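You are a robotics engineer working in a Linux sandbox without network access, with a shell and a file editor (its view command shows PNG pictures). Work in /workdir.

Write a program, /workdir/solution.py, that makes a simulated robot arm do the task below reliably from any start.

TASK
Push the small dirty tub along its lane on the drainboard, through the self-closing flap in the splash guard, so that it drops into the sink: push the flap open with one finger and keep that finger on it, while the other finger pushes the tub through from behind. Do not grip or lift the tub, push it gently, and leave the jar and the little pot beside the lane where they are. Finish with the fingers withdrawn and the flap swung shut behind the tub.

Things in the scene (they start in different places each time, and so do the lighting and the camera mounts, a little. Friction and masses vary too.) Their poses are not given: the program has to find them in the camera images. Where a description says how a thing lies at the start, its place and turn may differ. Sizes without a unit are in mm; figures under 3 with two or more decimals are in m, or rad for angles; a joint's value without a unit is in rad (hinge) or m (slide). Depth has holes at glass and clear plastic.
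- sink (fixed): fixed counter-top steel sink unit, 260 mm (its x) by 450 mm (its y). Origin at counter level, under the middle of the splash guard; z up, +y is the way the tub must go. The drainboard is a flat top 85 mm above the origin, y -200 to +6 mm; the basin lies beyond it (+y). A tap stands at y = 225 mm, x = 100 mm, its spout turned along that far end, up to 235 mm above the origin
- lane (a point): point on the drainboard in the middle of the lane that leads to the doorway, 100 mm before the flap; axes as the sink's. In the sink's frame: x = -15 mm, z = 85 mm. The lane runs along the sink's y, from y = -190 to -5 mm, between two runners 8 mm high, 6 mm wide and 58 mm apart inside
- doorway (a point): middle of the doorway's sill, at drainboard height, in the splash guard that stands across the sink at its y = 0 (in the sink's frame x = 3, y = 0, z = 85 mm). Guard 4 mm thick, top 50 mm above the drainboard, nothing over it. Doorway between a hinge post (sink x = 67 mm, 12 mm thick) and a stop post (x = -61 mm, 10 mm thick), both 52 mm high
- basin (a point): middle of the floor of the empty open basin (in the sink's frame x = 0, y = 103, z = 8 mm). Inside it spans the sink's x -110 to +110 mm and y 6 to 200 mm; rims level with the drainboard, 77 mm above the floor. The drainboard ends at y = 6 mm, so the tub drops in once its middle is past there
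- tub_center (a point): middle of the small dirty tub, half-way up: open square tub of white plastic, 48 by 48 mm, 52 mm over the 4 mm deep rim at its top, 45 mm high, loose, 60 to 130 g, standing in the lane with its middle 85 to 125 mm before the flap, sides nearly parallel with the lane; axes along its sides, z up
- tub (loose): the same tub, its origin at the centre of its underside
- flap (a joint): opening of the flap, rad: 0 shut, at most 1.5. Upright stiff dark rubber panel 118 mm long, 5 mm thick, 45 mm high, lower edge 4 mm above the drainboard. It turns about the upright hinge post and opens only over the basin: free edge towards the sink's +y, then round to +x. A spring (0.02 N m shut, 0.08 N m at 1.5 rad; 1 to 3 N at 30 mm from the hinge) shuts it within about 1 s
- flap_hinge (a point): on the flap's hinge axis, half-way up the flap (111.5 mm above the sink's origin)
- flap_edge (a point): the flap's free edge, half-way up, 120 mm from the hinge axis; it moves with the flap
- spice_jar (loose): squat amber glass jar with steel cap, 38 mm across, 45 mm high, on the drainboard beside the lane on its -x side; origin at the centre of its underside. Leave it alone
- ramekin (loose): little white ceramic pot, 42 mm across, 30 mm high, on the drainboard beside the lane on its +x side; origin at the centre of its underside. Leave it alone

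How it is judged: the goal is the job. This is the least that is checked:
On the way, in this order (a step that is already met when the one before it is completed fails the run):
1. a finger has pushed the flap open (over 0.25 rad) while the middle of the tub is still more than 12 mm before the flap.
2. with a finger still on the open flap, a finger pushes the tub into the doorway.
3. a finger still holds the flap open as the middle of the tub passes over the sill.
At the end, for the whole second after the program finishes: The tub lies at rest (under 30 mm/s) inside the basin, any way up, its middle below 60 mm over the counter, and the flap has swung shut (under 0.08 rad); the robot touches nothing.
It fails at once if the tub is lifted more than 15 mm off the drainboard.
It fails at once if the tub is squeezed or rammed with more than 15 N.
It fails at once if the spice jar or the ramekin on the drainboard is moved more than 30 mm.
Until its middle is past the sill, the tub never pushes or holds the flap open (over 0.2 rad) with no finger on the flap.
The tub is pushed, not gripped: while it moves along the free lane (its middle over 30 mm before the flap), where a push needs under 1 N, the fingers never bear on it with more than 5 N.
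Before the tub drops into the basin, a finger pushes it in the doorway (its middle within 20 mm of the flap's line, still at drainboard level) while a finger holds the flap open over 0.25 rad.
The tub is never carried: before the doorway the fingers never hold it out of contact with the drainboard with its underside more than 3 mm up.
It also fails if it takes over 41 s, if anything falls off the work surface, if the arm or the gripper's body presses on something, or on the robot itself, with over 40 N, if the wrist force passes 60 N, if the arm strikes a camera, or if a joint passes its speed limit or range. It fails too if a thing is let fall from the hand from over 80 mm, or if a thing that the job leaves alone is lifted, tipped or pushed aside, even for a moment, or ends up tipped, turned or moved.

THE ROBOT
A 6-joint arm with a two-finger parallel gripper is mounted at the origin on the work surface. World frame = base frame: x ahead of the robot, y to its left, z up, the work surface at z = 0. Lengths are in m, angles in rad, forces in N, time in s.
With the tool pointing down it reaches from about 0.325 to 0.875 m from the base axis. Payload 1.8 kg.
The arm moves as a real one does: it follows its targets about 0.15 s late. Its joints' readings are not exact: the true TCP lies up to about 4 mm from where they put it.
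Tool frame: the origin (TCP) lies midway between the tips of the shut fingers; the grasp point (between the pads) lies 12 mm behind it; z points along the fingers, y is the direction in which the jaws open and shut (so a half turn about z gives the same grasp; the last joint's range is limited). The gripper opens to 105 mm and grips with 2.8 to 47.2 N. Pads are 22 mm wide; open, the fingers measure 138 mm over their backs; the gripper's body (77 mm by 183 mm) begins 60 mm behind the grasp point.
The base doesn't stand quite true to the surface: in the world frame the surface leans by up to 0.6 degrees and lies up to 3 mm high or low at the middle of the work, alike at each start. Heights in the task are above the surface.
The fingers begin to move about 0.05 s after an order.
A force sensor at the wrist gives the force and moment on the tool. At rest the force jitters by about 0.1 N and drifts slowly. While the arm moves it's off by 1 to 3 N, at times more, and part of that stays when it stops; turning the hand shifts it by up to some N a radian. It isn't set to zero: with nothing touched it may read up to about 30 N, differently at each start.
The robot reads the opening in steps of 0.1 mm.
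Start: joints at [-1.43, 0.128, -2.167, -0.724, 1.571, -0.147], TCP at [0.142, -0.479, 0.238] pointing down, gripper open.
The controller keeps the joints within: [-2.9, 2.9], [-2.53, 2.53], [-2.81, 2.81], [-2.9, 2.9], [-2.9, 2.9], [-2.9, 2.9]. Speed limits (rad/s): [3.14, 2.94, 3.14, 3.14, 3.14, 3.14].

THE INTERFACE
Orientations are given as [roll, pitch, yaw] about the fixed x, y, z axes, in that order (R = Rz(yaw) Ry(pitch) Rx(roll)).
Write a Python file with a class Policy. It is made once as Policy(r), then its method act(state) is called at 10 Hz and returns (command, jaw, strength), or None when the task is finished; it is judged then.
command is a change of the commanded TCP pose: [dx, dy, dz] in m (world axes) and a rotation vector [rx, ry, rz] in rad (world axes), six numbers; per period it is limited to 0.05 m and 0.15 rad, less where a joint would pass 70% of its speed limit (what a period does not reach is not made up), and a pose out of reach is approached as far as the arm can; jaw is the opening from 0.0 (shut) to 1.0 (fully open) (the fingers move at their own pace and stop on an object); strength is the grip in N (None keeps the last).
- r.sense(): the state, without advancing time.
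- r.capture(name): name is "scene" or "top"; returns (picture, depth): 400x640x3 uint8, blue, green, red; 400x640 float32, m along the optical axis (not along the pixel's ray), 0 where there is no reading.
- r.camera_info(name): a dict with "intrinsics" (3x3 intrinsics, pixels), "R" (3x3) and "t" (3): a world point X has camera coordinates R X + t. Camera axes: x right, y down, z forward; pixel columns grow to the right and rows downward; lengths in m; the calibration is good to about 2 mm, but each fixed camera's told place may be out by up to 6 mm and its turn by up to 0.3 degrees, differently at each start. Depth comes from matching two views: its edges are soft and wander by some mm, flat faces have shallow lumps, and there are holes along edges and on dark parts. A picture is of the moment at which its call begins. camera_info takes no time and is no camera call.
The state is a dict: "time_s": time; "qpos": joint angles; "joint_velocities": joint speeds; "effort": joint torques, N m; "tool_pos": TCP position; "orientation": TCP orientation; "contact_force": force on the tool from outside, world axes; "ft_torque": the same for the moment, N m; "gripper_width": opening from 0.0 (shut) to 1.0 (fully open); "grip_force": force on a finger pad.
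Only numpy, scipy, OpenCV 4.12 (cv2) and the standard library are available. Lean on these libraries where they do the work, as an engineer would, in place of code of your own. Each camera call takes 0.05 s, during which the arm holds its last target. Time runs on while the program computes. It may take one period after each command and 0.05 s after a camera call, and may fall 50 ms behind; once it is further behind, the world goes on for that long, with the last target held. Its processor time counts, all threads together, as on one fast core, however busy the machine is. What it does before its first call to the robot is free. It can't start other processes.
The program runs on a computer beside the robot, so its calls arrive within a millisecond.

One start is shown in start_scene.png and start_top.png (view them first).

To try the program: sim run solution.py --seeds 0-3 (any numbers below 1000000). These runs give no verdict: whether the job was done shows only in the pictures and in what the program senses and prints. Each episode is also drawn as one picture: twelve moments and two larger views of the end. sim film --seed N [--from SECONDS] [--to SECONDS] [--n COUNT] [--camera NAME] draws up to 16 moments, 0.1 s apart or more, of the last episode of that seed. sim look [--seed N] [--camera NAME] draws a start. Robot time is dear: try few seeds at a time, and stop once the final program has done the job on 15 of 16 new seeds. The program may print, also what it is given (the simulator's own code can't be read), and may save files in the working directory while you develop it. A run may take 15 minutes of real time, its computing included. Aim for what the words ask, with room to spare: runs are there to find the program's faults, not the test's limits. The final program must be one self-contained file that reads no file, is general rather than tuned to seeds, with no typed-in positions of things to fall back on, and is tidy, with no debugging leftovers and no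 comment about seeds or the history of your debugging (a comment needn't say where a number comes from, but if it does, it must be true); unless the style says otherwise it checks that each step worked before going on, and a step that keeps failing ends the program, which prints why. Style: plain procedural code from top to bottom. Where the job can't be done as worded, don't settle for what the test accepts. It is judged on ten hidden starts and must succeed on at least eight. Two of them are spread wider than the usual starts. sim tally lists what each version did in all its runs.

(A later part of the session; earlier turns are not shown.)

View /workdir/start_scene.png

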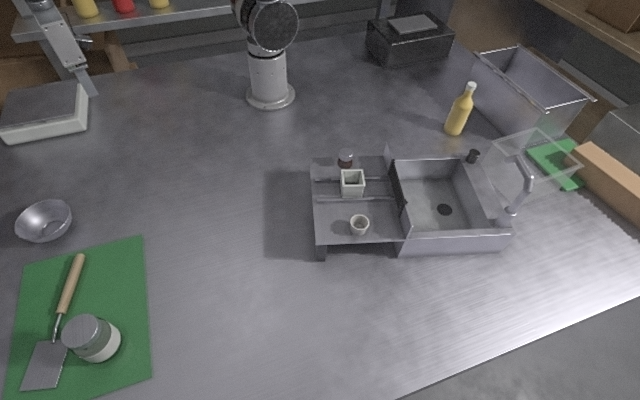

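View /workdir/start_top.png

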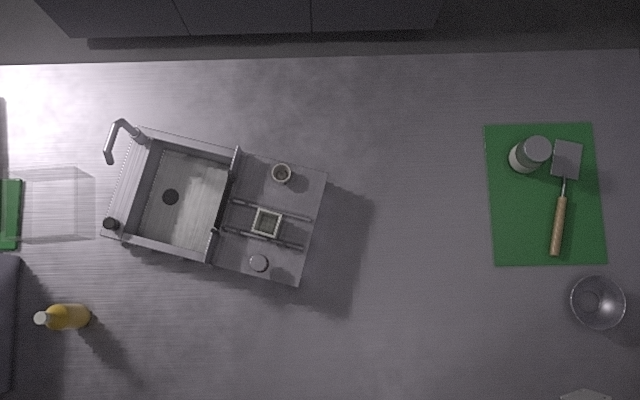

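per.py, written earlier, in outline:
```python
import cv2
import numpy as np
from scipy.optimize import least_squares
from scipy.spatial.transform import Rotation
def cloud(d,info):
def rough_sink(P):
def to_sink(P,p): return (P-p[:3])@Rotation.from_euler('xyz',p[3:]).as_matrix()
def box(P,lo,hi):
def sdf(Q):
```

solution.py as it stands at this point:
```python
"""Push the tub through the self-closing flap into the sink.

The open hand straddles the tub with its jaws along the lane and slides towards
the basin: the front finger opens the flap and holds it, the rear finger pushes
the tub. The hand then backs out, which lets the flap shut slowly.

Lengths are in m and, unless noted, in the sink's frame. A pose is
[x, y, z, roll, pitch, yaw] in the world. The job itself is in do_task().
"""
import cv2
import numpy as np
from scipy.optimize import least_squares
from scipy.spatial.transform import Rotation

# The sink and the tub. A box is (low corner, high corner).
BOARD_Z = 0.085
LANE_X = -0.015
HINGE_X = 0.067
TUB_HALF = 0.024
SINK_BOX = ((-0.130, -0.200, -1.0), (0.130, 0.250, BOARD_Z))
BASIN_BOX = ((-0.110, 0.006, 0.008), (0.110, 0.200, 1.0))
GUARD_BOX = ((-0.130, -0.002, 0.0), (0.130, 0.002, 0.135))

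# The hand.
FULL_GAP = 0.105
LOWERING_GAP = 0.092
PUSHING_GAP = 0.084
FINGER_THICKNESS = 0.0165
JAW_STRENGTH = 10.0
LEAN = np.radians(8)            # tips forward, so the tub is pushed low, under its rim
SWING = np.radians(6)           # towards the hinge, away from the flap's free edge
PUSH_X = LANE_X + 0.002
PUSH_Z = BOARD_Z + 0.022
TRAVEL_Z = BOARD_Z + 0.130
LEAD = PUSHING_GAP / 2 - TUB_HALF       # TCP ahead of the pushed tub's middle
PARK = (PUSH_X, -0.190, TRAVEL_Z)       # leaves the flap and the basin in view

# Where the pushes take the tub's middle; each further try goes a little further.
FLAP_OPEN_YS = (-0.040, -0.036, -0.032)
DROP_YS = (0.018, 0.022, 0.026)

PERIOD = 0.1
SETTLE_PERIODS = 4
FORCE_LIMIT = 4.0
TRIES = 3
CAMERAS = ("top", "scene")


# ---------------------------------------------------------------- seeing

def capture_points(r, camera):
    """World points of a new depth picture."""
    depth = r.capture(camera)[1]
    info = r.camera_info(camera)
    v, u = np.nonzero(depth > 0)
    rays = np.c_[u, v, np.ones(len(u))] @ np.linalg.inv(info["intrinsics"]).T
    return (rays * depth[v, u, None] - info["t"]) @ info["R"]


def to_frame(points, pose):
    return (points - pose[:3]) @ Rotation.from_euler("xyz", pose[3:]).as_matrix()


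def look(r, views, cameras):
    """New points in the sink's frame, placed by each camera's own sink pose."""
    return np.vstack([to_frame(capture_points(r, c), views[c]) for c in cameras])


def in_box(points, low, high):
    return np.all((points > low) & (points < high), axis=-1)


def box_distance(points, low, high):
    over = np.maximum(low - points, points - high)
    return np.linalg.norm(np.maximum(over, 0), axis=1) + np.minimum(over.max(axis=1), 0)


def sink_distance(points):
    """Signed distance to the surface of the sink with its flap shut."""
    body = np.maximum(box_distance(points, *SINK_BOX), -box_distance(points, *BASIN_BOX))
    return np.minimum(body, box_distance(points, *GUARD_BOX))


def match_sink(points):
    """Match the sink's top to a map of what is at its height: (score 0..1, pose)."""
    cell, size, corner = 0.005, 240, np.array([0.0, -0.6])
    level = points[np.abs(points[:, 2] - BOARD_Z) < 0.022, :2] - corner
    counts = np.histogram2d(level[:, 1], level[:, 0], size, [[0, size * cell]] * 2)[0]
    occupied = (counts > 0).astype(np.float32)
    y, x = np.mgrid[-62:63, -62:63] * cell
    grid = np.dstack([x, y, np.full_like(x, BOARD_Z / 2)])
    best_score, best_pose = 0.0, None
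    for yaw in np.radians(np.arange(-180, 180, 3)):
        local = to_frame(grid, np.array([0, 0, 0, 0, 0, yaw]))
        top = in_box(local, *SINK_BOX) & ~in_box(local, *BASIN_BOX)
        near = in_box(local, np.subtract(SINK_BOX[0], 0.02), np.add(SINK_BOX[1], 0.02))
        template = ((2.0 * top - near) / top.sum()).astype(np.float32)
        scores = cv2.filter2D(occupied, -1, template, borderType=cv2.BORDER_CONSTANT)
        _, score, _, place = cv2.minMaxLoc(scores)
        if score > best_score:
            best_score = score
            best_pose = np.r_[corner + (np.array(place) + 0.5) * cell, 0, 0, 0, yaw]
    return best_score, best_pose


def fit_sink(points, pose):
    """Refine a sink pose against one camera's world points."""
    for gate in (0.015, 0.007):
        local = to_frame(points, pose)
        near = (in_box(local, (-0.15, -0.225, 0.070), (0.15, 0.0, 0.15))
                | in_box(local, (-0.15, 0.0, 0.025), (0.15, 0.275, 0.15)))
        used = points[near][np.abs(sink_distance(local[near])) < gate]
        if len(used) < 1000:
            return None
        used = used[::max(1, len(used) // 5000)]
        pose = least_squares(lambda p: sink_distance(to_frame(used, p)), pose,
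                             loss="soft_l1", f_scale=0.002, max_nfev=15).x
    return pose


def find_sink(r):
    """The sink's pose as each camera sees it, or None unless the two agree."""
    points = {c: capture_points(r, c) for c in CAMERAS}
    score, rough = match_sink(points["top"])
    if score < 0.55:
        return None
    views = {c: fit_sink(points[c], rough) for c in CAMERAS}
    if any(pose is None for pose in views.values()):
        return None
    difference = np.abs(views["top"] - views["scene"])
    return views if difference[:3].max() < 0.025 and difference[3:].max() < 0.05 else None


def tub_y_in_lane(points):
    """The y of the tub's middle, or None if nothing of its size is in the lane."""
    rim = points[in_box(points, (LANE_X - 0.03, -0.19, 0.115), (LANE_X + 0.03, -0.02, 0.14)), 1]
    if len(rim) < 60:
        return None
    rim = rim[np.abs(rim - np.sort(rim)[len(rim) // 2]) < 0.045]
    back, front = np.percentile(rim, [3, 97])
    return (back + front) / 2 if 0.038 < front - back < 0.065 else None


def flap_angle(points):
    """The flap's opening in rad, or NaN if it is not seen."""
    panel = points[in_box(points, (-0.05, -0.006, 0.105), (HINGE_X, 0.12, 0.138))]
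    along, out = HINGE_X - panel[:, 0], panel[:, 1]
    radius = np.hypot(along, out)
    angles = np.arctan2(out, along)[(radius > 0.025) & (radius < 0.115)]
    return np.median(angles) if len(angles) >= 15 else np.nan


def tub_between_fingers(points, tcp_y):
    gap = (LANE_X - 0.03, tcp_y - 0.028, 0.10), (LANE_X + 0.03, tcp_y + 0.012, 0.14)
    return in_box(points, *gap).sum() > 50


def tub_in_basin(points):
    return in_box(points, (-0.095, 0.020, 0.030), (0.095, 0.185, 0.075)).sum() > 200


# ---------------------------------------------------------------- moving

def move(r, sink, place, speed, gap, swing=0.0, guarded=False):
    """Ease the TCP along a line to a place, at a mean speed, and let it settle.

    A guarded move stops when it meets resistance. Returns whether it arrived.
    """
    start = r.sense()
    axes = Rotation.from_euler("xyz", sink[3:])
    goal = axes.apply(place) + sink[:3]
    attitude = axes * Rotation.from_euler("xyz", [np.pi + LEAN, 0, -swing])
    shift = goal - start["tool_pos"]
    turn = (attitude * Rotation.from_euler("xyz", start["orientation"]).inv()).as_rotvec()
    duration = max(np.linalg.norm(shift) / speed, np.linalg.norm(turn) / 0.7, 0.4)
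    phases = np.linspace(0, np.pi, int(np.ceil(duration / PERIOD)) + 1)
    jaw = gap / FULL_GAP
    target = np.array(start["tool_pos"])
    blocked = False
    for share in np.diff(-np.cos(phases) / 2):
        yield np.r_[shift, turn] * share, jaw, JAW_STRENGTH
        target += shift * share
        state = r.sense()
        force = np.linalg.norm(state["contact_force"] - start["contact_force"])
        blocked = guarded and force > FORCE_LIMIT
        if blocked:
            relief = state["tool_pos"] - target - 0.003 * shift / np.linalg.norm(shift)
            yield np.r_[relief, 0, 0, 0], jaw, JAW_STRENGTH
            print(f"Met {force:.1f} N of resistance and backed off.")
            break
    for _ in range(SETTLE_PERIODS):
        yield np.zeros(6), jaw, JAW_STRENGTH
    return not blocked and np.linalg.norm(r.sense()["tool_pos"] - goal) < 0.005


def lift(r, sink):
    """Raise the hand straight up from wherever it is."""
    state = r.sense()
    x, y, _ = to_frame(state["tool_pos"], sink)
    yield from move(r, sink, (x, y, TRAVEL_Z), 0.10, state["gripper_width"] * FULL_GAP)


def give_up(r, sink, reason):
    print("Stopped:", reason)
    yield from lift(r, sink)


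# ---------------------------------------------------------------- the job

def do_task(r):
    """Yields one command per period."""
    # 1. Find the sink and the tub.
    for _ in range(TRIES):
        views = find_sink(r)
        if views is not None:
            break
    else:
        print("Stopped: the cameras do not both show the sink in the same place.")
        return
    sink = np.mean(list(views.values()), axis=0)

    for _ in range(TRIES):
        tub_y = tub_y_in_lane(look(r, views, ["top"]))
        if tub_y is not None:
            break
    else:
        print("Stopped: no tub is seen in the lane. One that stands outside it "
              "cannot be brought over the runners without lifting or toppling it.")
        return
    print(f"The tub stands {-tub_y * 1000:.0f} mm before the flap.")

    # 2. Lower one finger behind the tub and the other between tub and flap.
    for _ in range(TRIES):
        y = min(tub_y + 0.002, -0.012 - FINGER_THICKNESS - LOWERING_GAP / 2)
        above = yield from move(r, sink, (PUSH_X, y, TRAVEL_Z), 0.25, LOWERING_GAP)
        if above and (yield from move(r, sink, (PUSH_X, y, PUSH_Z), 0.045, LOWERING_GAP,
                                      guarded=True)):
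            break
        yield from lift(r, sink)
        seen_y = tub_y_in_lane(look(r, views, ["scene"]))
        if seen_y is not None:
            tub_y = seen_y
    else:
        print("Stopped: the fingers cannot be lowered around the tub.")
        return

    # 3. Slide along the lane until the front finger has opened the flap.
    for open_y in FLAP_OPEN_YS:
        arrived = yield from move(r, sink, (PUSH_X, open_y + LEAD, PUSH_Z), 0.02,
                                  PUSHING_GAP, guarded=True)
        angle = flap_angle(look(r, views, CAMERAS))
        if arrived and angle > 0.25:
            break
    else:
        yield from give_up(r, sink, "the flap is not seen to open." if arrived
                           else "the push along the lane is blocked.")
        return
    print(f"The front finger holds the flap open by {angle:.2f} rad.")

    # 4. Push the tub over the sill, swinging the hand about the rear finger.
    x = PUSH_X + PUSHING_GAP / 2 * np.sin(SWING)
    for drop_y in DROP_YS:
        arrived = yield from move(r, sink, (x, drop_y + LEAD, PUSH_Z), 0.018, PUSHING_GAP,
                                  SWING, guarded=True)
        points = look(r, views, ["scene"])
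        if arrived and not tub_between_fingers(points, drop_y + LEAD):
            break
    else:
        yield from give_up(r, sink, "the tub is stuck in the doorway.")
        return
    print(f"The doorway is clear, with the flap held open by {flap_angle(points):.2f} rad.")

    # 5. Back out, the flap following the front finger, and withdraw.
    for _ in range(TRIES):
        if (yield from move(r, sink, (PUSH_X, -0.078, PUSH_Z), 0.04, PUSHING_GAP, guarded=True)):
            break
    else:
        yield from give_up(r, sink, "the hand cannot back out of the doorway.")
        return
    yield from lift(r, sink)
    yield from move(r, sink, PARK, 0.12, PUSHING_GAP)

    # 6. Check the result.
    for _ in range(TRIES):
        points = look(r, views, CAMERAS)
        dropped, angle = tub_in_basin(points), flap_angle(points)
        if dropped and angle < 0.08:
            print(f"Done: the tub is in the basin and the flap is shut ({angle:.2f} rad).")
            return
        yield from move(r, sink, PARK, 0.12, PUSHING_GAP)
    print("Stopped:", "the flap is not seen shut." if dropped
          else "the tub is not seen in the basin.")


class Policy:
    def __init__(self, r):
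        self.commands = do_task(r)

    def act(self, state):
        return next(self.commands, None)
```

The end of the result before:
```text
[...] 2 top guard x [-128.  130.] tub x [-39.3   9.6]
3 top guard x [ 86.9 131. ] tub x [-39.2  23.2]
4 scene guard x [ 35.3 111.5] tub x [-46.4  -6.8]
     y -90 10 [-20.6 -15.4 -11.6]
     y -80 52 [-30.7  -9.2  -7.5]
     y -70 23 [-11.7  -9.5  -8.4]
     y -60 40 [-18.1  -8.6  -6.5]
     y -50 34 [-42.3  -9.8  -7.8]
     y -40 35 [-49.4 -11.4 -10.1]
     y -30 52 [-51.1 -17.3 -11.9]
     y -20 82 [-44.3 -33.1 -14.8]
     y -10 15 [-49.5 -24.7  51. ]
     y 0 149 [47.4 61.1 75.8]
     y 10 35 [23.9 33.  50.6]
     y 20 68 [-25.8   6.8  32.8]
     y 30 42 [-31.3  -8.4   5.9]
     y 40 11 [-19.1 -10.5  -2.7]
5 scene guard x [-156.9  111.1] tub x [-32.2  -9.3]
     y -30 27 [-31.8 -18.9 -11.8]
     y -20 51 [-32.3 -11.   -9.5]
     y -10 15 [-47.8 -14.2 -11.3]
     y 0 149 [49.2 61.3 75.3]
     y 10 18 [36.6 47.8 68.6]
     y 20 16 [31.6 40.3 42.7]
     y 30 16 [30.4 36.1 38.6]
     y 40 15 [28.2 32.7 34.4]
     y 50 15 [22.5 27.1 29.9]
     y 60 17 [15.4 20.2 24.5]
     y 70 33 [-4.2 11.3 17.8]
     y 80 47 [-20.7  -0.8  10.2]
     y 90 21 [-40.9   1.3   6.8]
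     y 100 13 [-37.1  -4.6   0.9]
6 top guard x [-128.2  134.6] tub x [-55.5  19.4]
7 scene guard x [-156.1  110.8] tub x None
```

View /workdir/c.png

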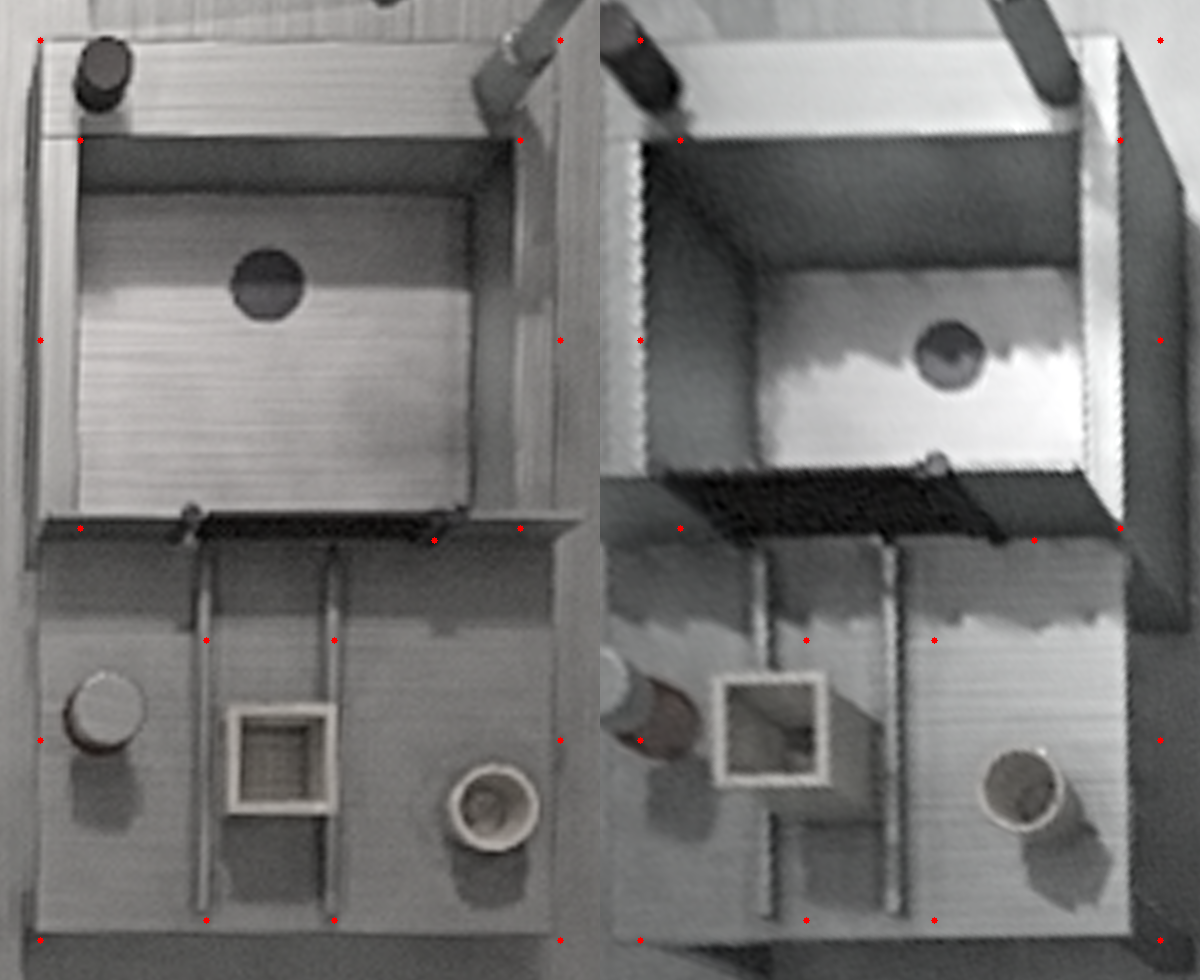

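```bash
cd /workdir; python3 - <<'E'
s=open('solution.py').read()
a=s.index('    points = {c: capture_points');b=s.index('    difference =')
s=s[:a]+'''    views = {}
    for camera in CAMERAS:
        points = capture_points(r, camera)
        score, rough = match_sink(points)
        views[camera] = fit_sink(points, rough) if score > 0.45 else None
        if views[camera] is None:
            return None
'''+s[b:]
s=s.replace("difference[:3].max() < 0.025","difference[:3].max() < 0.03").replace(".sum() > 200",".sum() > 150")
open('solution.py','w').write(s)
E
cat > t7.py <<'E'
from solution import *
from per import cloud
import pickle,glob
np.set_printoptions(precision=1,suppress=True,linewidth=200);rng=np.random.default_rng(0)
D=[]
for f in glob.glob('data/s*.pkl'):
    d=pickle.load(open(f,'rb'));D.append((f,{n:cloud(d[n][0][1],d[n+'_info']) for n in CAMERAS}))
for f in glob.glob('*/r*.pkl'):
    V,I,L=pickle.load(open(f,'rb'));D.append((f,{n:cloud(o[1],I[n]) for n,_,o in L[:2]}))
for f,C in D:
    for n in CAMERAS:
        R=[];S=[];E=[]
        for k in range(4):
            e=rng.uniform(-1,1,3)*[.012,.012,.005];s,p0=match_sink(C[n]+e);p=fit_sink(C[n]+e,p0);E.append(abs(p-p0)[:2]);p[:3]-=e;R.append(p);S.append(s)
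        Q=to_frame(C[n],p);g=Q[in_box(Q,(-.2,-.006,.105),(.2,.006,.138))]
        print(f,n,'score %.2f'%min(S),'rough err',np.max(E,0)*1e3,'spread',np.ptp(R,axis=0)[[0,1,2,5]]*1e3,'guard',np.percentile(g[:,0],[.5,99.5])*1e3)
E
OMP_NUM_THREADS=1 OPENBLAS_NUM_THREADS=1 python3 t7.py
```

```text
data/s5.pkl top score 0.86 rough err [4.2 2.3] spread [0.2 0.1 0.1 1.6] guard [-128.2  125.2]
data/s5.pkl scene score 0.74 rough err [4.8 5.4] spread [0.1 0.1 0.  0.7] guard [-123.6  129.3]
data/s3.pkl top score 0.84 rough err [3.5 5.7] spread [0.4 0.3 0.  3.7] guard [-126.9  114.6]
data/s3.pkl scene score 0.78 rough err [4.2 3.9] spread [0.  0.  0.  0.3] guard [-131.9  128.4]
data/s1.pkl top score 0.83 rough err [4.1 1.8] spread [0.1 0.1 0.  0.5] guard [-126.4  105.6]
data/s1.pkl scene score 0.79 rough err [3.4 4.4] spread [0.2 0.1 0.  0.7] guard [-125.8  127.1]
data/s0.pkl top score 0.85 rough err [2.1 4.2] spread [0.1 0.2 0.  0.4] guard [-126.6  117.1]
data/s0.pkl scene score 0.71 rough err [3.3 4.7] spread [0.1 0.1 0.  0.4] guard [-118.6  127.4]
data/s4.pkl top score 0.87 rough err [2.1 3. ] spread [0.1 0.1 0.  0.8] guard [-127.4  116.2]
data/s4.pkl scene score 0.71 rough err [2.  7.1] spread [0.1 0.1 0.  0.7] guard [-126.   128.7]
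data/s2.pkl top score 0.82 rough err [1.2 4.7] spread [0.1 0.2 0.  1.2] guard [-126.7  117.6]
data/s2.pkl scene score 0.75 rough err [3.3 5.8] spread [0.1 0.1 0.  0.3] guard [-131.5  129.5]
data/r+007.pkl top score 0.80 rough err [1.3 3.4] spread [0.3 0.1 0.  2. ] guard [-128.4  127.8]
data/r+007.pkl scene score 0.75 rough err [6.6 4.3] spread [0.1 0.  0.  0.1] guard [-126.5  128.8]
old/r-300.pkl top score 0.84 rough err [4.  2.6] spread [0.2 0.1 0.  1.4] guard [-129.7  123.3]
old/r-300.pkl scene score 0.76 rough err [5.1 2.8] spread [0.1 0.1 0.  0.8] guard [-131.2  129.3]
old/r-239.pkl top score 0.85 rough err [3.6 3.2] spread [0.2 0.  0.1 1.5] guard [-128.1  125.1]
old/r-239.pkl scene score 0.75 rough err [5.6 3.8] spread [0.1 0.1 0.  0.4] guard [-121.4  129.2]
old/r+313.pkl top score 0.83 rough err [2.7 2.1] spread [0.3 0.1 0.  2.2] guard [-129.   126.9]
old/r+313.pkl scene score 0.77 rough err [4.5 2.4] spread [0.1 0.1 0.  0.4] guard [-127.8  126. ]
old/r-138.pkl top score 0.84 rough err [2.2 2.9] spread [0.2 0.3 0.1 1.4] guard [-124.5  116.4]
old/r-138.pkl scene score 0.77 rough err [3.5 5.1] spread [0.  0.2 0.  0.6] guard [-122.7  128. ]
```

```bash
cd /workdir; sim run solution.py --seeds 200-207 | tee r2.txt
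```

```text
seed 200: ran (23.15 s, 1.45 s of it while the program computed)
  peaks (forces smoothed over 0.04 s; joint_speed as a share of its limit): {'wrist_N': 1.0, 'joint_speed': 0.3}
  printed:
    The tub stands 101 mm before the flap.
    The front finger holds the flap open by 0.41 rad.
    The doorway is clear, with the flap held open by 1.03 rad.
    Done: the tub is in the basin and the flap is shut (-0.03 rad).
seed 201: ran (23.38 s, 1.58 s of it while the program computed)
  peaks (forces smoothed over 0.04 s; joint_speed as a share of its limit): {'wrist_N': 1.16, 'joint_speed': 0.26}
  printed:
    The tub stands 107 mm before the flap.
    The front finger holds the flap open by 0.46 rad.
    The doorway is clear, with the flap held open by 1.05 rad.
    Done: the tub is in the basin and the flap is shut (-0.02 rad).
seed 202: ran (23.32 s, 1.52 s of it while the program computed)
  peaks (forces smoothed over 0.04 s; joint_speed as a share of its limit): {'wrist_N': 1.16, 'joint_speed': 0.22}
  printed:
    The tub stands 109 mm before the flap.
    The front finger holds the flap open by 0.35 rad.
    The doorway is clear, with the flap held open by 1.01 rad.
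    Done: the tub is in the basin and the flap is shut (-0.03 rad).
seed 203: ran (22.54 s, 1.44 s of it while the program computed)
  peaks (forces smoothed over 0.04 s; joint_speed as a share of its limit): {'wrist_N': 1.11, 'joint_speed': 0.26}
  printed:
    The tub stands 90 mm before the flap.
    The front finger holds the flap open by 0.48 rad.
    The doorway is clear, with the flap held open by 1.06 rad.
    Done: the tub is in the basin and the flap is shut (-0.03 rad).
seed 204: ran (24.02 s, 1.52 s of it while the program computed)
  peaks (forces smoothed over 0.04 s; joint_speed as a share of its limit): {'wrist_N': 1.24, 'joint_speed': 0.28}
  printed:
    The tub stands 116 mm before the flap.
    The front finger holds the flap open by 0.45 rad.
    The doorway is clear, with the flap held open by 1.09 rad.
    Done: the tub is in the basin and the flap is shut (-0.03 rad).
seed 205: ran (23.69 s, 1.49 s of it while the program computed)
  peaks (forces smoothed over 0.04 s; joint_speed as a share of its limit): {'wrist_N': 1.06, 'joint_speed': 0.26}
  printed:
    The tub stands 121 mm before the flap.
    The front finger holds the flap open by 0.48 rad.
    The doorway is clear, with the flap held open by 1.03 rad.
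    Done: the tub is in the basin and the flap is shut (-0.02 rad).
seed 206: ran (23.55 s, 1.45 s of it while the program computed)
  peaks (forces smoothed over 0.04 s; joint_speed as a share of its limit): {'wrist_N': 1.15, 'joint_speed': 0.24}
  printed:
    The tub stands 121 mm before the flap.
    The front finger holds the flap open by 0.44 rad.
    The doorway is clear, with the flap held open by 1.01 rad.
    Done: the tub is in the basin and the flap is shut (0.00 rad).
seed 207: ran (22.97 s, 1.48 s of it while the program computed)
  peaks (forces smoothed over 0.04 s; joint_speed as a share of its limit): {'wrist_N': 1.03, 'joint_speed': 0.22}
  printed:
    The tub stands 107 mm before the flap.
    The front finger holds the flap open by 0.35 rad.
    The doorway is clear, with the flap held open by 1.00 rad.
    Done: the tub is in the basin and the flap is shut (-0.01 rad).
seed 200 drawn, picture: /workdir/pics/film_30_200.png
seed 201 drawn, picture: /workdir/pics/film_30_201.png
seed 202 drawn, picture: /workdir/pics/film_30_202.png
seed 203 drawn, picture: /workdir/pics/film_30_203.png
seed 204 drawn, picture: /workdir/pics/film_30_204.png
seed 205 drawn, picture: /workdir/pics/film_30_205.png
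seed 206 drawn, picture: /workdir/pics/film_30_206.png
seed 207 drawn, picture: /workdir/pics/film_30_207.png
8 run
```

```bash
cd /workdir; sim run solution.py --seeds 208-215 | tee r3.txt | grep -v drawn; python3 - <<'E'
import cv2,numpy as np,glob,subprocess
o=[]
for s in range(200,216):
    f=cv2.imread(glob.glob(f'pics/film_*_{s}.png')[0])
    p=subprocess.run(f'sim film --seed {s} --from 0 --to 0.1 --n 1 --camera top'.split(),capture_output=True,text=True).stdout.split()[-1]
    st=cv2.imread(p);h=st.shape[0];st=cv2.resize(st[:,:h*4//3],(600,450),interpolation=cv2.INTER_CUBIC)
    c=lambda a:a[70:380,70:490]
    o.append(cv2.putText(np.hstack([c(st),c(f[675:,:600])]),str(s),(5,25),0,.8,(0,255,255),2))
for k,n in((0,'a'),(8,'b')): cv2.imwrite(n+'.png',np.vstack([np.hstack(o[i:i+2]) for i in range(k,k+8,2)]))
E
```

View /workdir/a.png

View /workdir/b.png

```text
seed 208: ran (22.8 s, 1.5 s of it while the program computed)
  peaks (forces smoothed over 0.04 s; joint_speed as a share of its limit): {'wrist_N': 1.03, 'joint_speed': 0.29}
  printed:
    The tub stands 91 mm before the flap.
    The front finger holds the flap open by 0.39 rad.
    The doorway is clear, with the flap held open by 1.02 rad.
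    Done: the tub is in the basin and the flap is shut (-0.02 rad).
seed 209: ran (22.88 s, 1.48 s of it while the program computed)
  peaks (forces smoothed over 0.04 s; joint_speed as a share of its limit): {'wrist_N': 1.13, 'joint_speed': 0.27}
  printed:
    The tub stands 93 mm before the flap.
    The front finger holds the flap open by 0.44 rad.
    The doorway is clear, with the flap held open by 1.07 rad.
    Done: the tub is in the basin and the flap is shut (-0.02 rad).
seed 210: ran (23.43 s, 1.53 s of it while the program computed)
  peaks (forces smoothed over 0.04 s; joint_speed as a share of its limit): {'wrist_N': 1.29, 'joint_speed': 0.26}
  printed:
    The tub stands 102 mm before the flap.
    The front finger holds the flap open by 0.34 rad.
    The doorway is clear, with the flap held open by 0.89 rad.
    Done: the tub is in the basin and the flap is shut (-0.03 rad).
seed 211: ran (22.07 s, 1.47 s of it while the program computed)
  peaks (forces smoothed over 0.04 s; joint_speed as a share of its limit): {'wrist_N': 1.06, 'joint_speed': 0.24}
  printed:
    The tub stands 89 mm before the flap.
    The front finger holds the flap open by 0.30 rad.
    The doorway is clear, with the flap held open by 0.98 rad.
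    Done: the tub is in the basin and the flap is shut (0.00 rad).
seed 212: ran (24.22 s, 1.52 s of it while the program computed)
  peaks (forces smoothed over 0.04 s; joint_speed as a share of its limit): {'wrist_N': 0.93, 'joint_speed': 0.23}
  printed:
    The tub stands 121 mm before the flap.
    The front finger holds the flap open by 0.37 rad.
    The doorway is clear, with the flap held open by 0.94 rad.
    Done: the tub is in the basin and the flap is shut (-0.02 rad).
seed 213: ran (22.69 s, 1.49 s of it while the program computed)
  peaks (forces smoothed over 0.04 s; joint_speed as a share of its limit): {'wrist_N': 1.06, 'joint_speed': 0.29}
  printed:
    The tub stands 91 mm before the flap.
    The front finger holds the flap open by 0.39 rad.
    The doorway is clear, with the flap held open by 1.02 rad.
    Done: the tub is in the basin and the flap is shut (-0.03 rad).
seed 214: ran (22.77 s, 1.48 s of it while the program computed)
  peaks (forces smoothed over 0.04 s; joint_speed as a share of its limit): {'wrist_N': 0.92, 'joint_speed': 0.21}
  printed:
    The tub stands 93 mm before the flap.
    The front finger holds the flap open by 0.34 rad.
    The doorway is clear, with the flap held open by 0.93 rad.
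    Done: the tub is in the basin and the flap is shut (-0.04 rad).
seed 215: ran (24.41 s, 1.61 s of it while the program computed)
  peaks (forces smoothed over 0.04 s; joint_speed as a share of its limit): {'wrist_N': 0.97, 'joint_speed': 0.22}
  printed:
    The tub stands 124 mm before the flap.
    The front finger holds the flap open by 0.45 rad.
    The doorway is clear, with the flap held open by 1.04 rad.
    Done: the tub is in the basin and the flap is shut (-0.02 rad).
8 run
```

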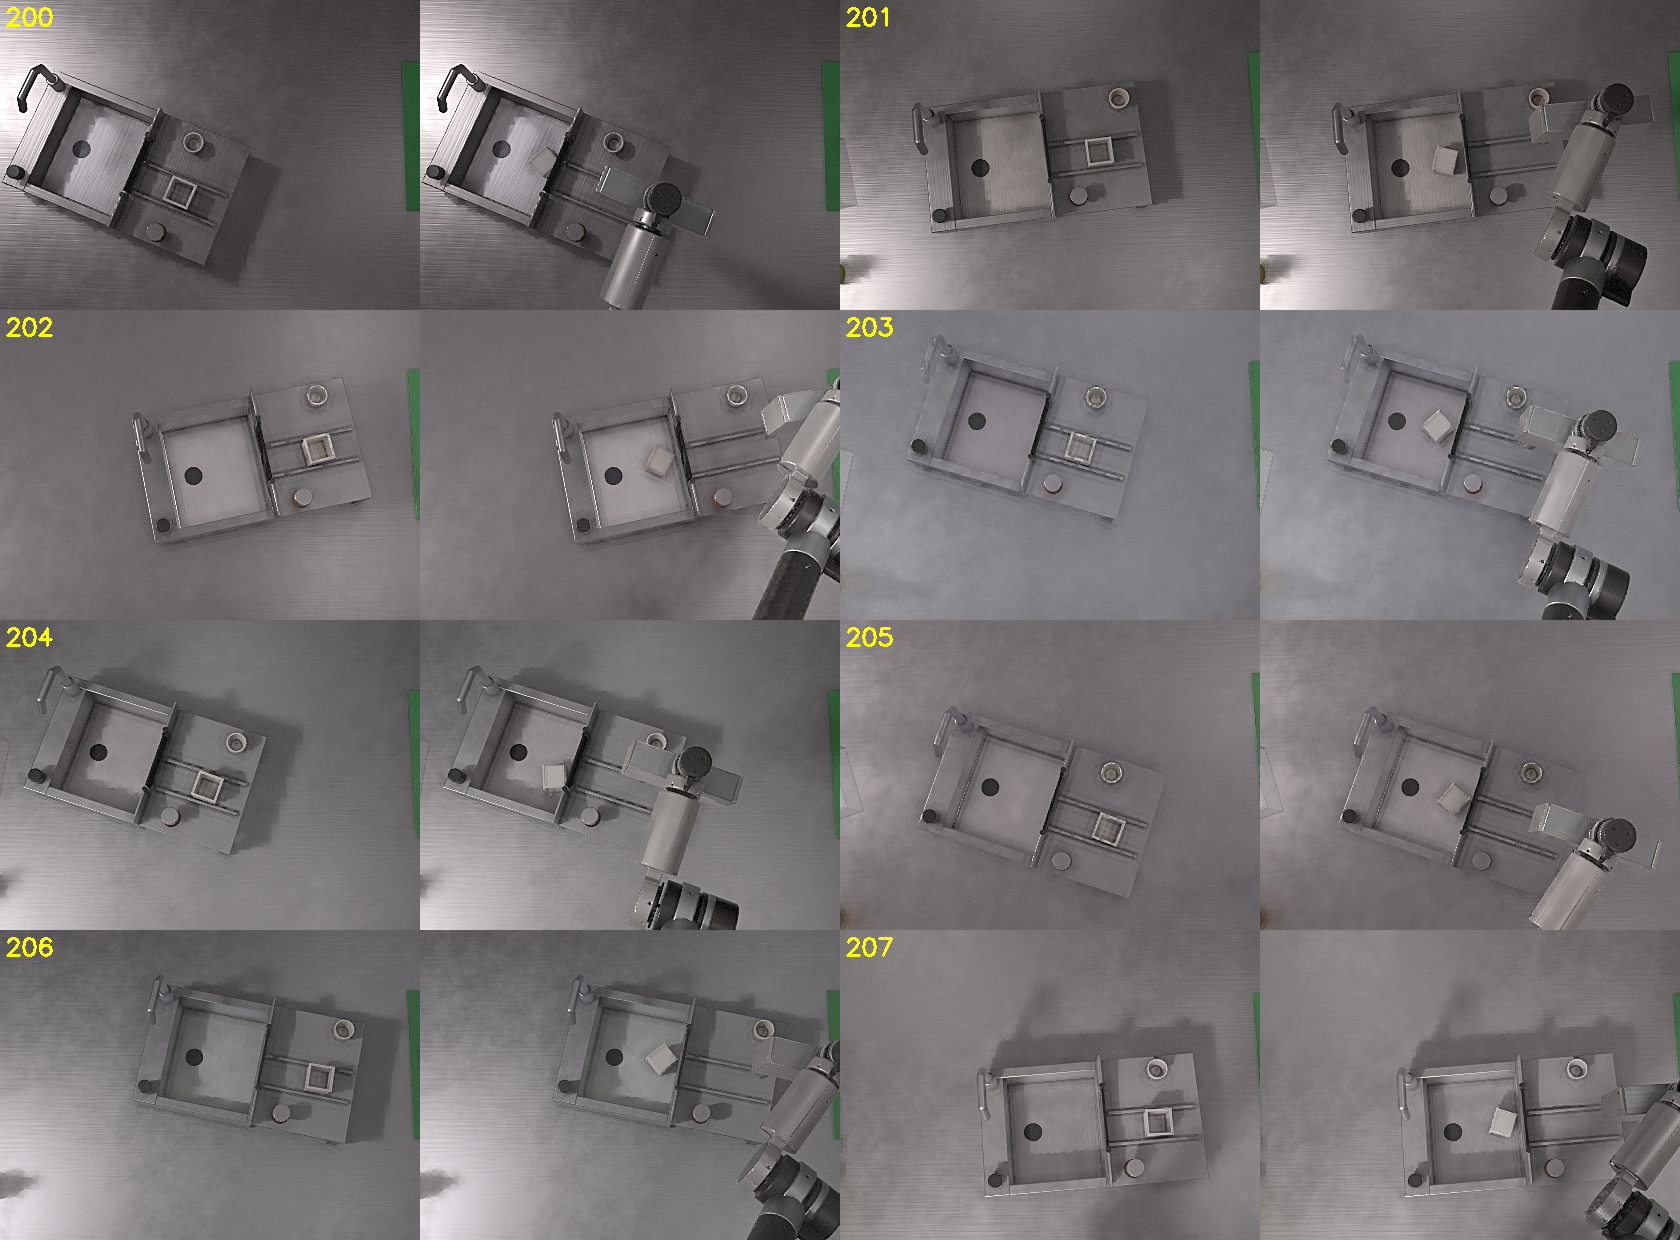

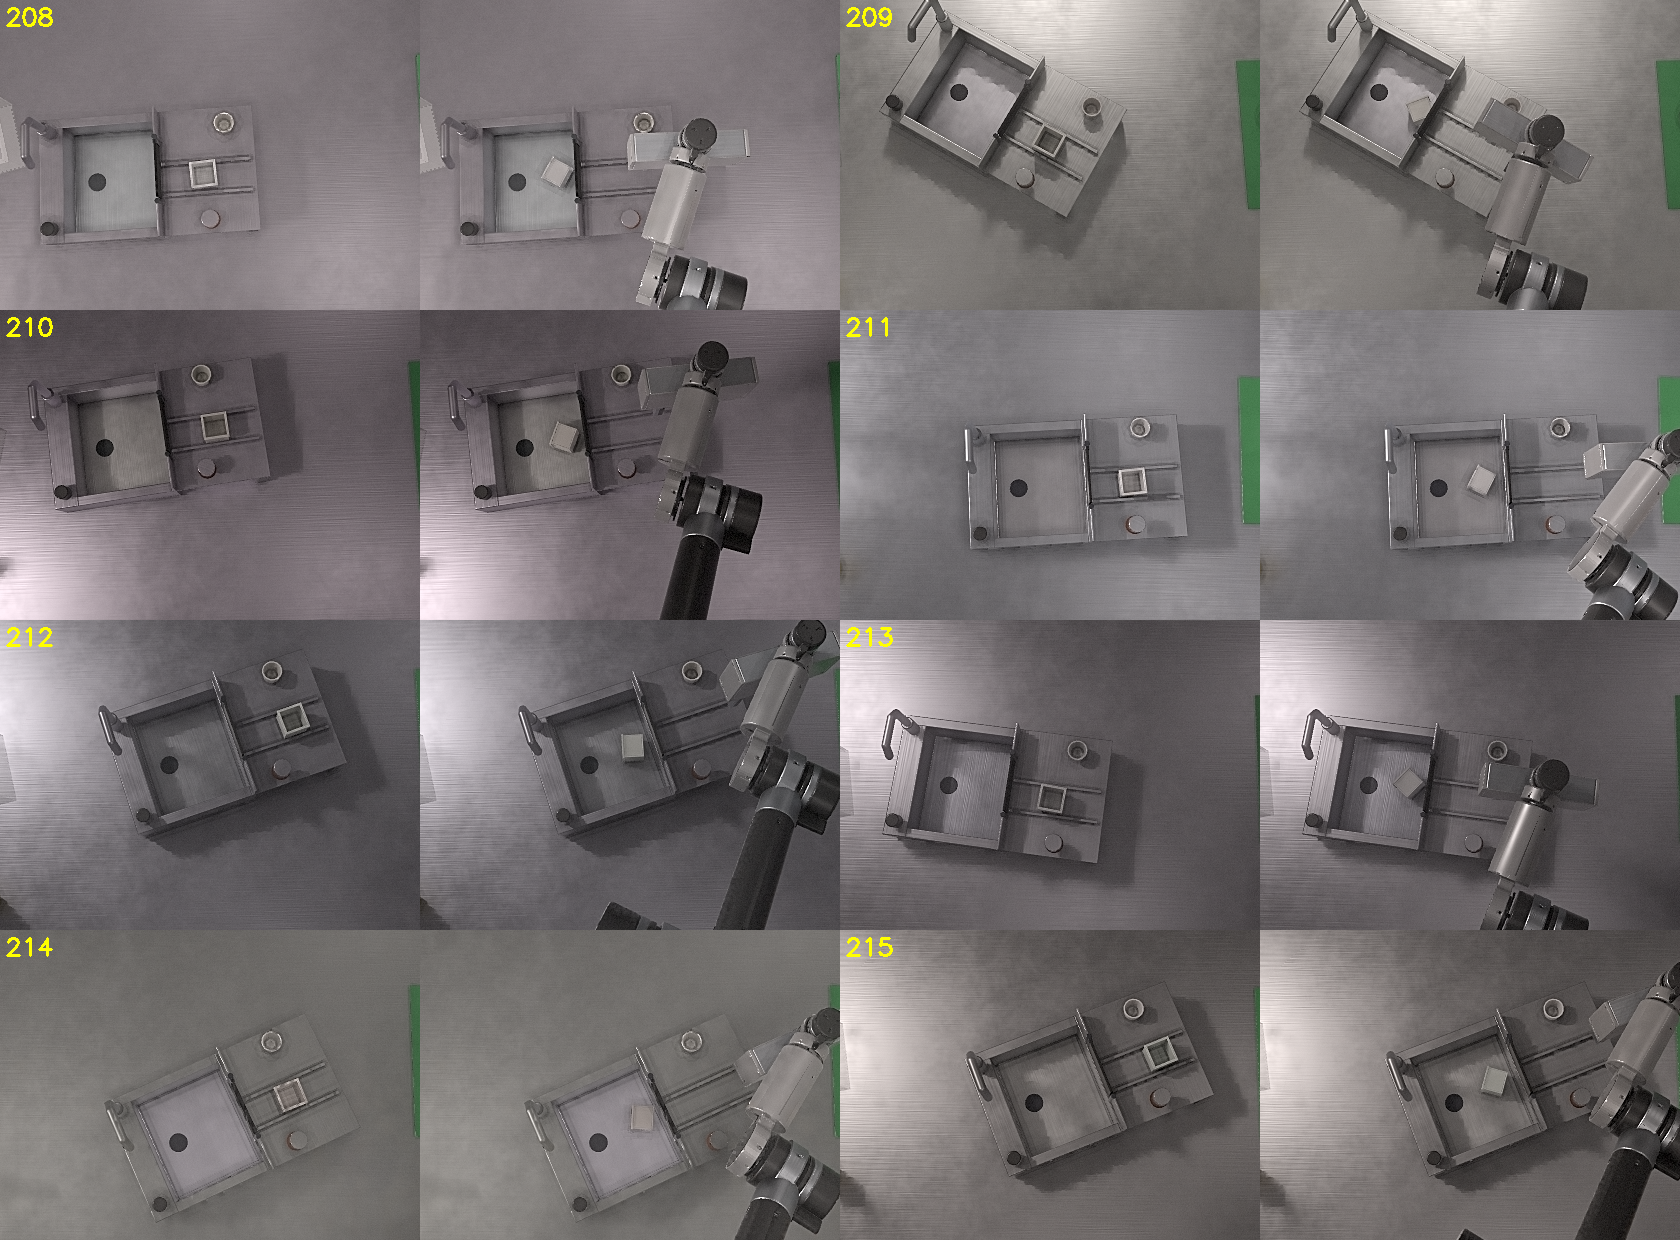

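```bash
cd /workdir; python3 - <<'E'
import cv2,numpy as np,subprocess
rows=[]
for s,T in((210,23.43),(214,22.77),(212,24.22)):
    o=[]
    for dt in(-12.5,-10.6,-10.0,-9.4,-8.8):
        t=T+dt
        p=subprocess.run(f'sim film --seed {s} --from {t:.2f} --to {t+.1:.2f} --n 1 --camera scene'.split(),capture_output=True,text=True).stdout.split()[-1]
        a=cv2.imread(p);h=a.shape[0];a=cv2.resize(a[:,:h*4//3],(1500,1125),interpolation=cv2.INTER_CUBIC)
        x=720 if s==210 else 480
        o.append(cv2.putText(cv2.normalize(a[480:880,x:x+380],None,0,300,cv2.NORM_MINMAX),f'{s} {t:.1f}',(5,25),0,.7,(0,255,255),2))
    rows.append(np.hstack(o))
cv2.imwrite('a.png',np.vstack(rows))
E
sim tally; sed -n '105,130p' solution.py
```

View /workdir/a.png

```text
version 1, grab.py: 6 runs, on seeds 0-5; peak wrist force 0 N, highest fall 0 mm, largest shift of a thing to be left alone 0 mm
version 2, hov.py: 2 runs, on seeds 1-2; peak wrist force 1 N, highest fall 0 mm, largest shift of a thing to be left alone 0 mm
version 3, try1.py: 2 runs, on seeds 1-2; peak wrist force 1 N, highest fall 29 mm, largest shift of a thing to be left alone 0 mm
version 4, try2.py: 1 runs, on seeds 4; peak wrist force 1 N, highest fall 29 mm, largest shift of a thing to be left alone 0 mm
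version 5, dbg.py: 4 runs, on seeds 5-8; peak wrist force 1 N, highest fall 34 mm, largest shift of a thing to be left alone 0 mm
version 6, solution.py: 6 runs, on seeds 100-105; peak wrist force 1 N, highest fall 28 mm, largest shift of a thing to be left alone 0 mm
version 7, dbg.py: 1 runs, on seeds 105; peak wrist force 1 N, highest fall 28 mm, largest shift of a thing to be left alone 0 mm
version 8, solution.py as it stands: 16 runs, on seeds 200-215; peak wrist force 1 N, highest fall 33 mm, largest shift of a thing to be left alone 0 mm

def fit_sink(points, pose):
    """Refine a sink pose against one camera's world points."""
    for gate in (0.015, 0.007):
        local = to_frame(points, pose)
        near = (in_box(local, (-0.15, -0.225, 0.070), (0.15, 0.0, 0.15))
                | in_box(local, (-0.15, 0.0, 0.025), (0.15, 0.275, 0.15)))
        used = points[near][np.abs(sink_distance(local[near])) < gate]
        if len(used) < 1000:
            return None
        used = used[::max(1, len(used) // 5000)]
        pose = least_squares(lambda p: sink_distance(to_frame(used, p)), pose,
                             loss="soft_l1", f_scale=0.002, max_nfev=15).x
    return pose


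def find_sink(r):
    """The sink's pose as each camera sees it, or None unless the two agree."""
    views = {}
    for camera in CAMERAS:
        points = capture_points(r, camera)
        score, rough = match_sink(points)
        views[camera] = fit_sink(points, rough) if score > 0.45 else None
        if views[camera] is None:
            return None
    difference = np.abs(views["top"] - views["scene"])
```

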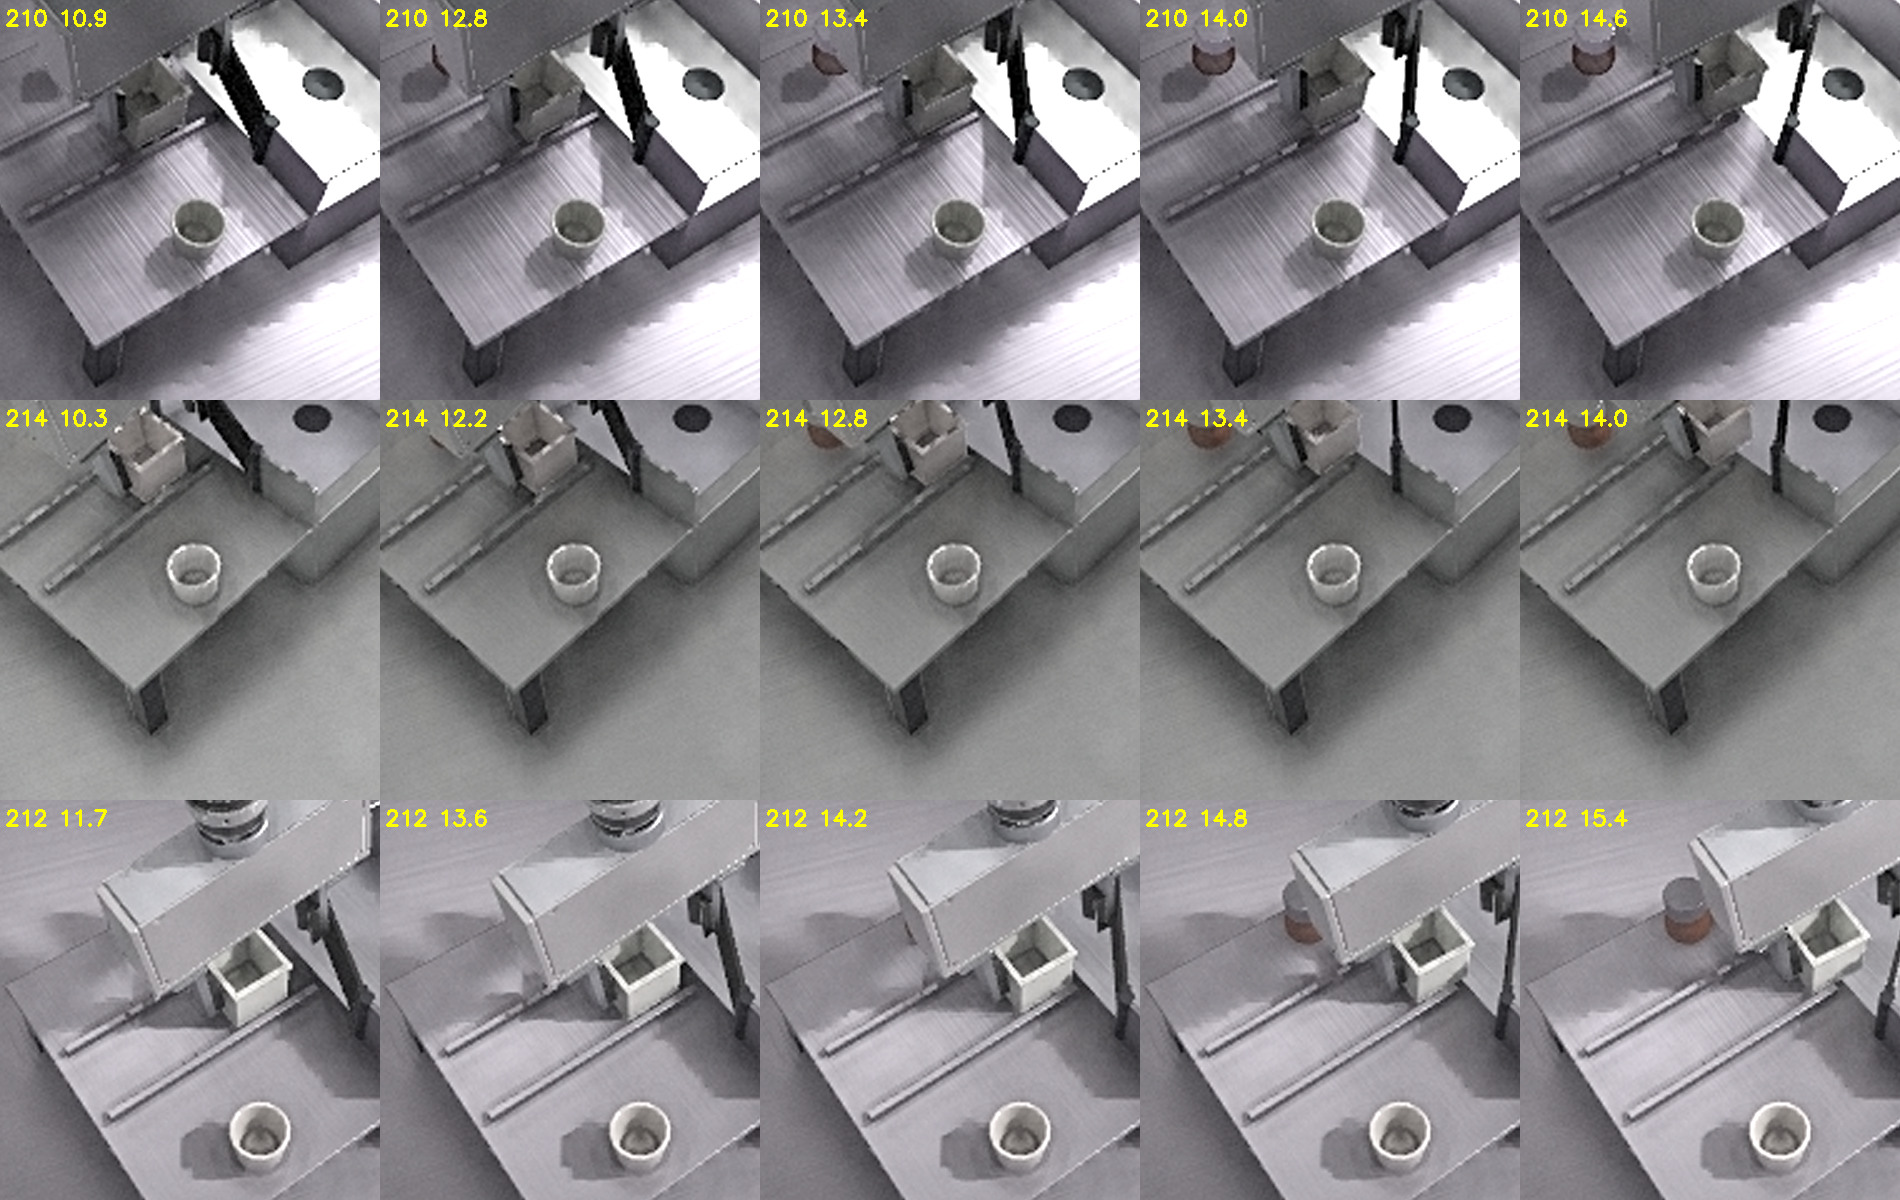

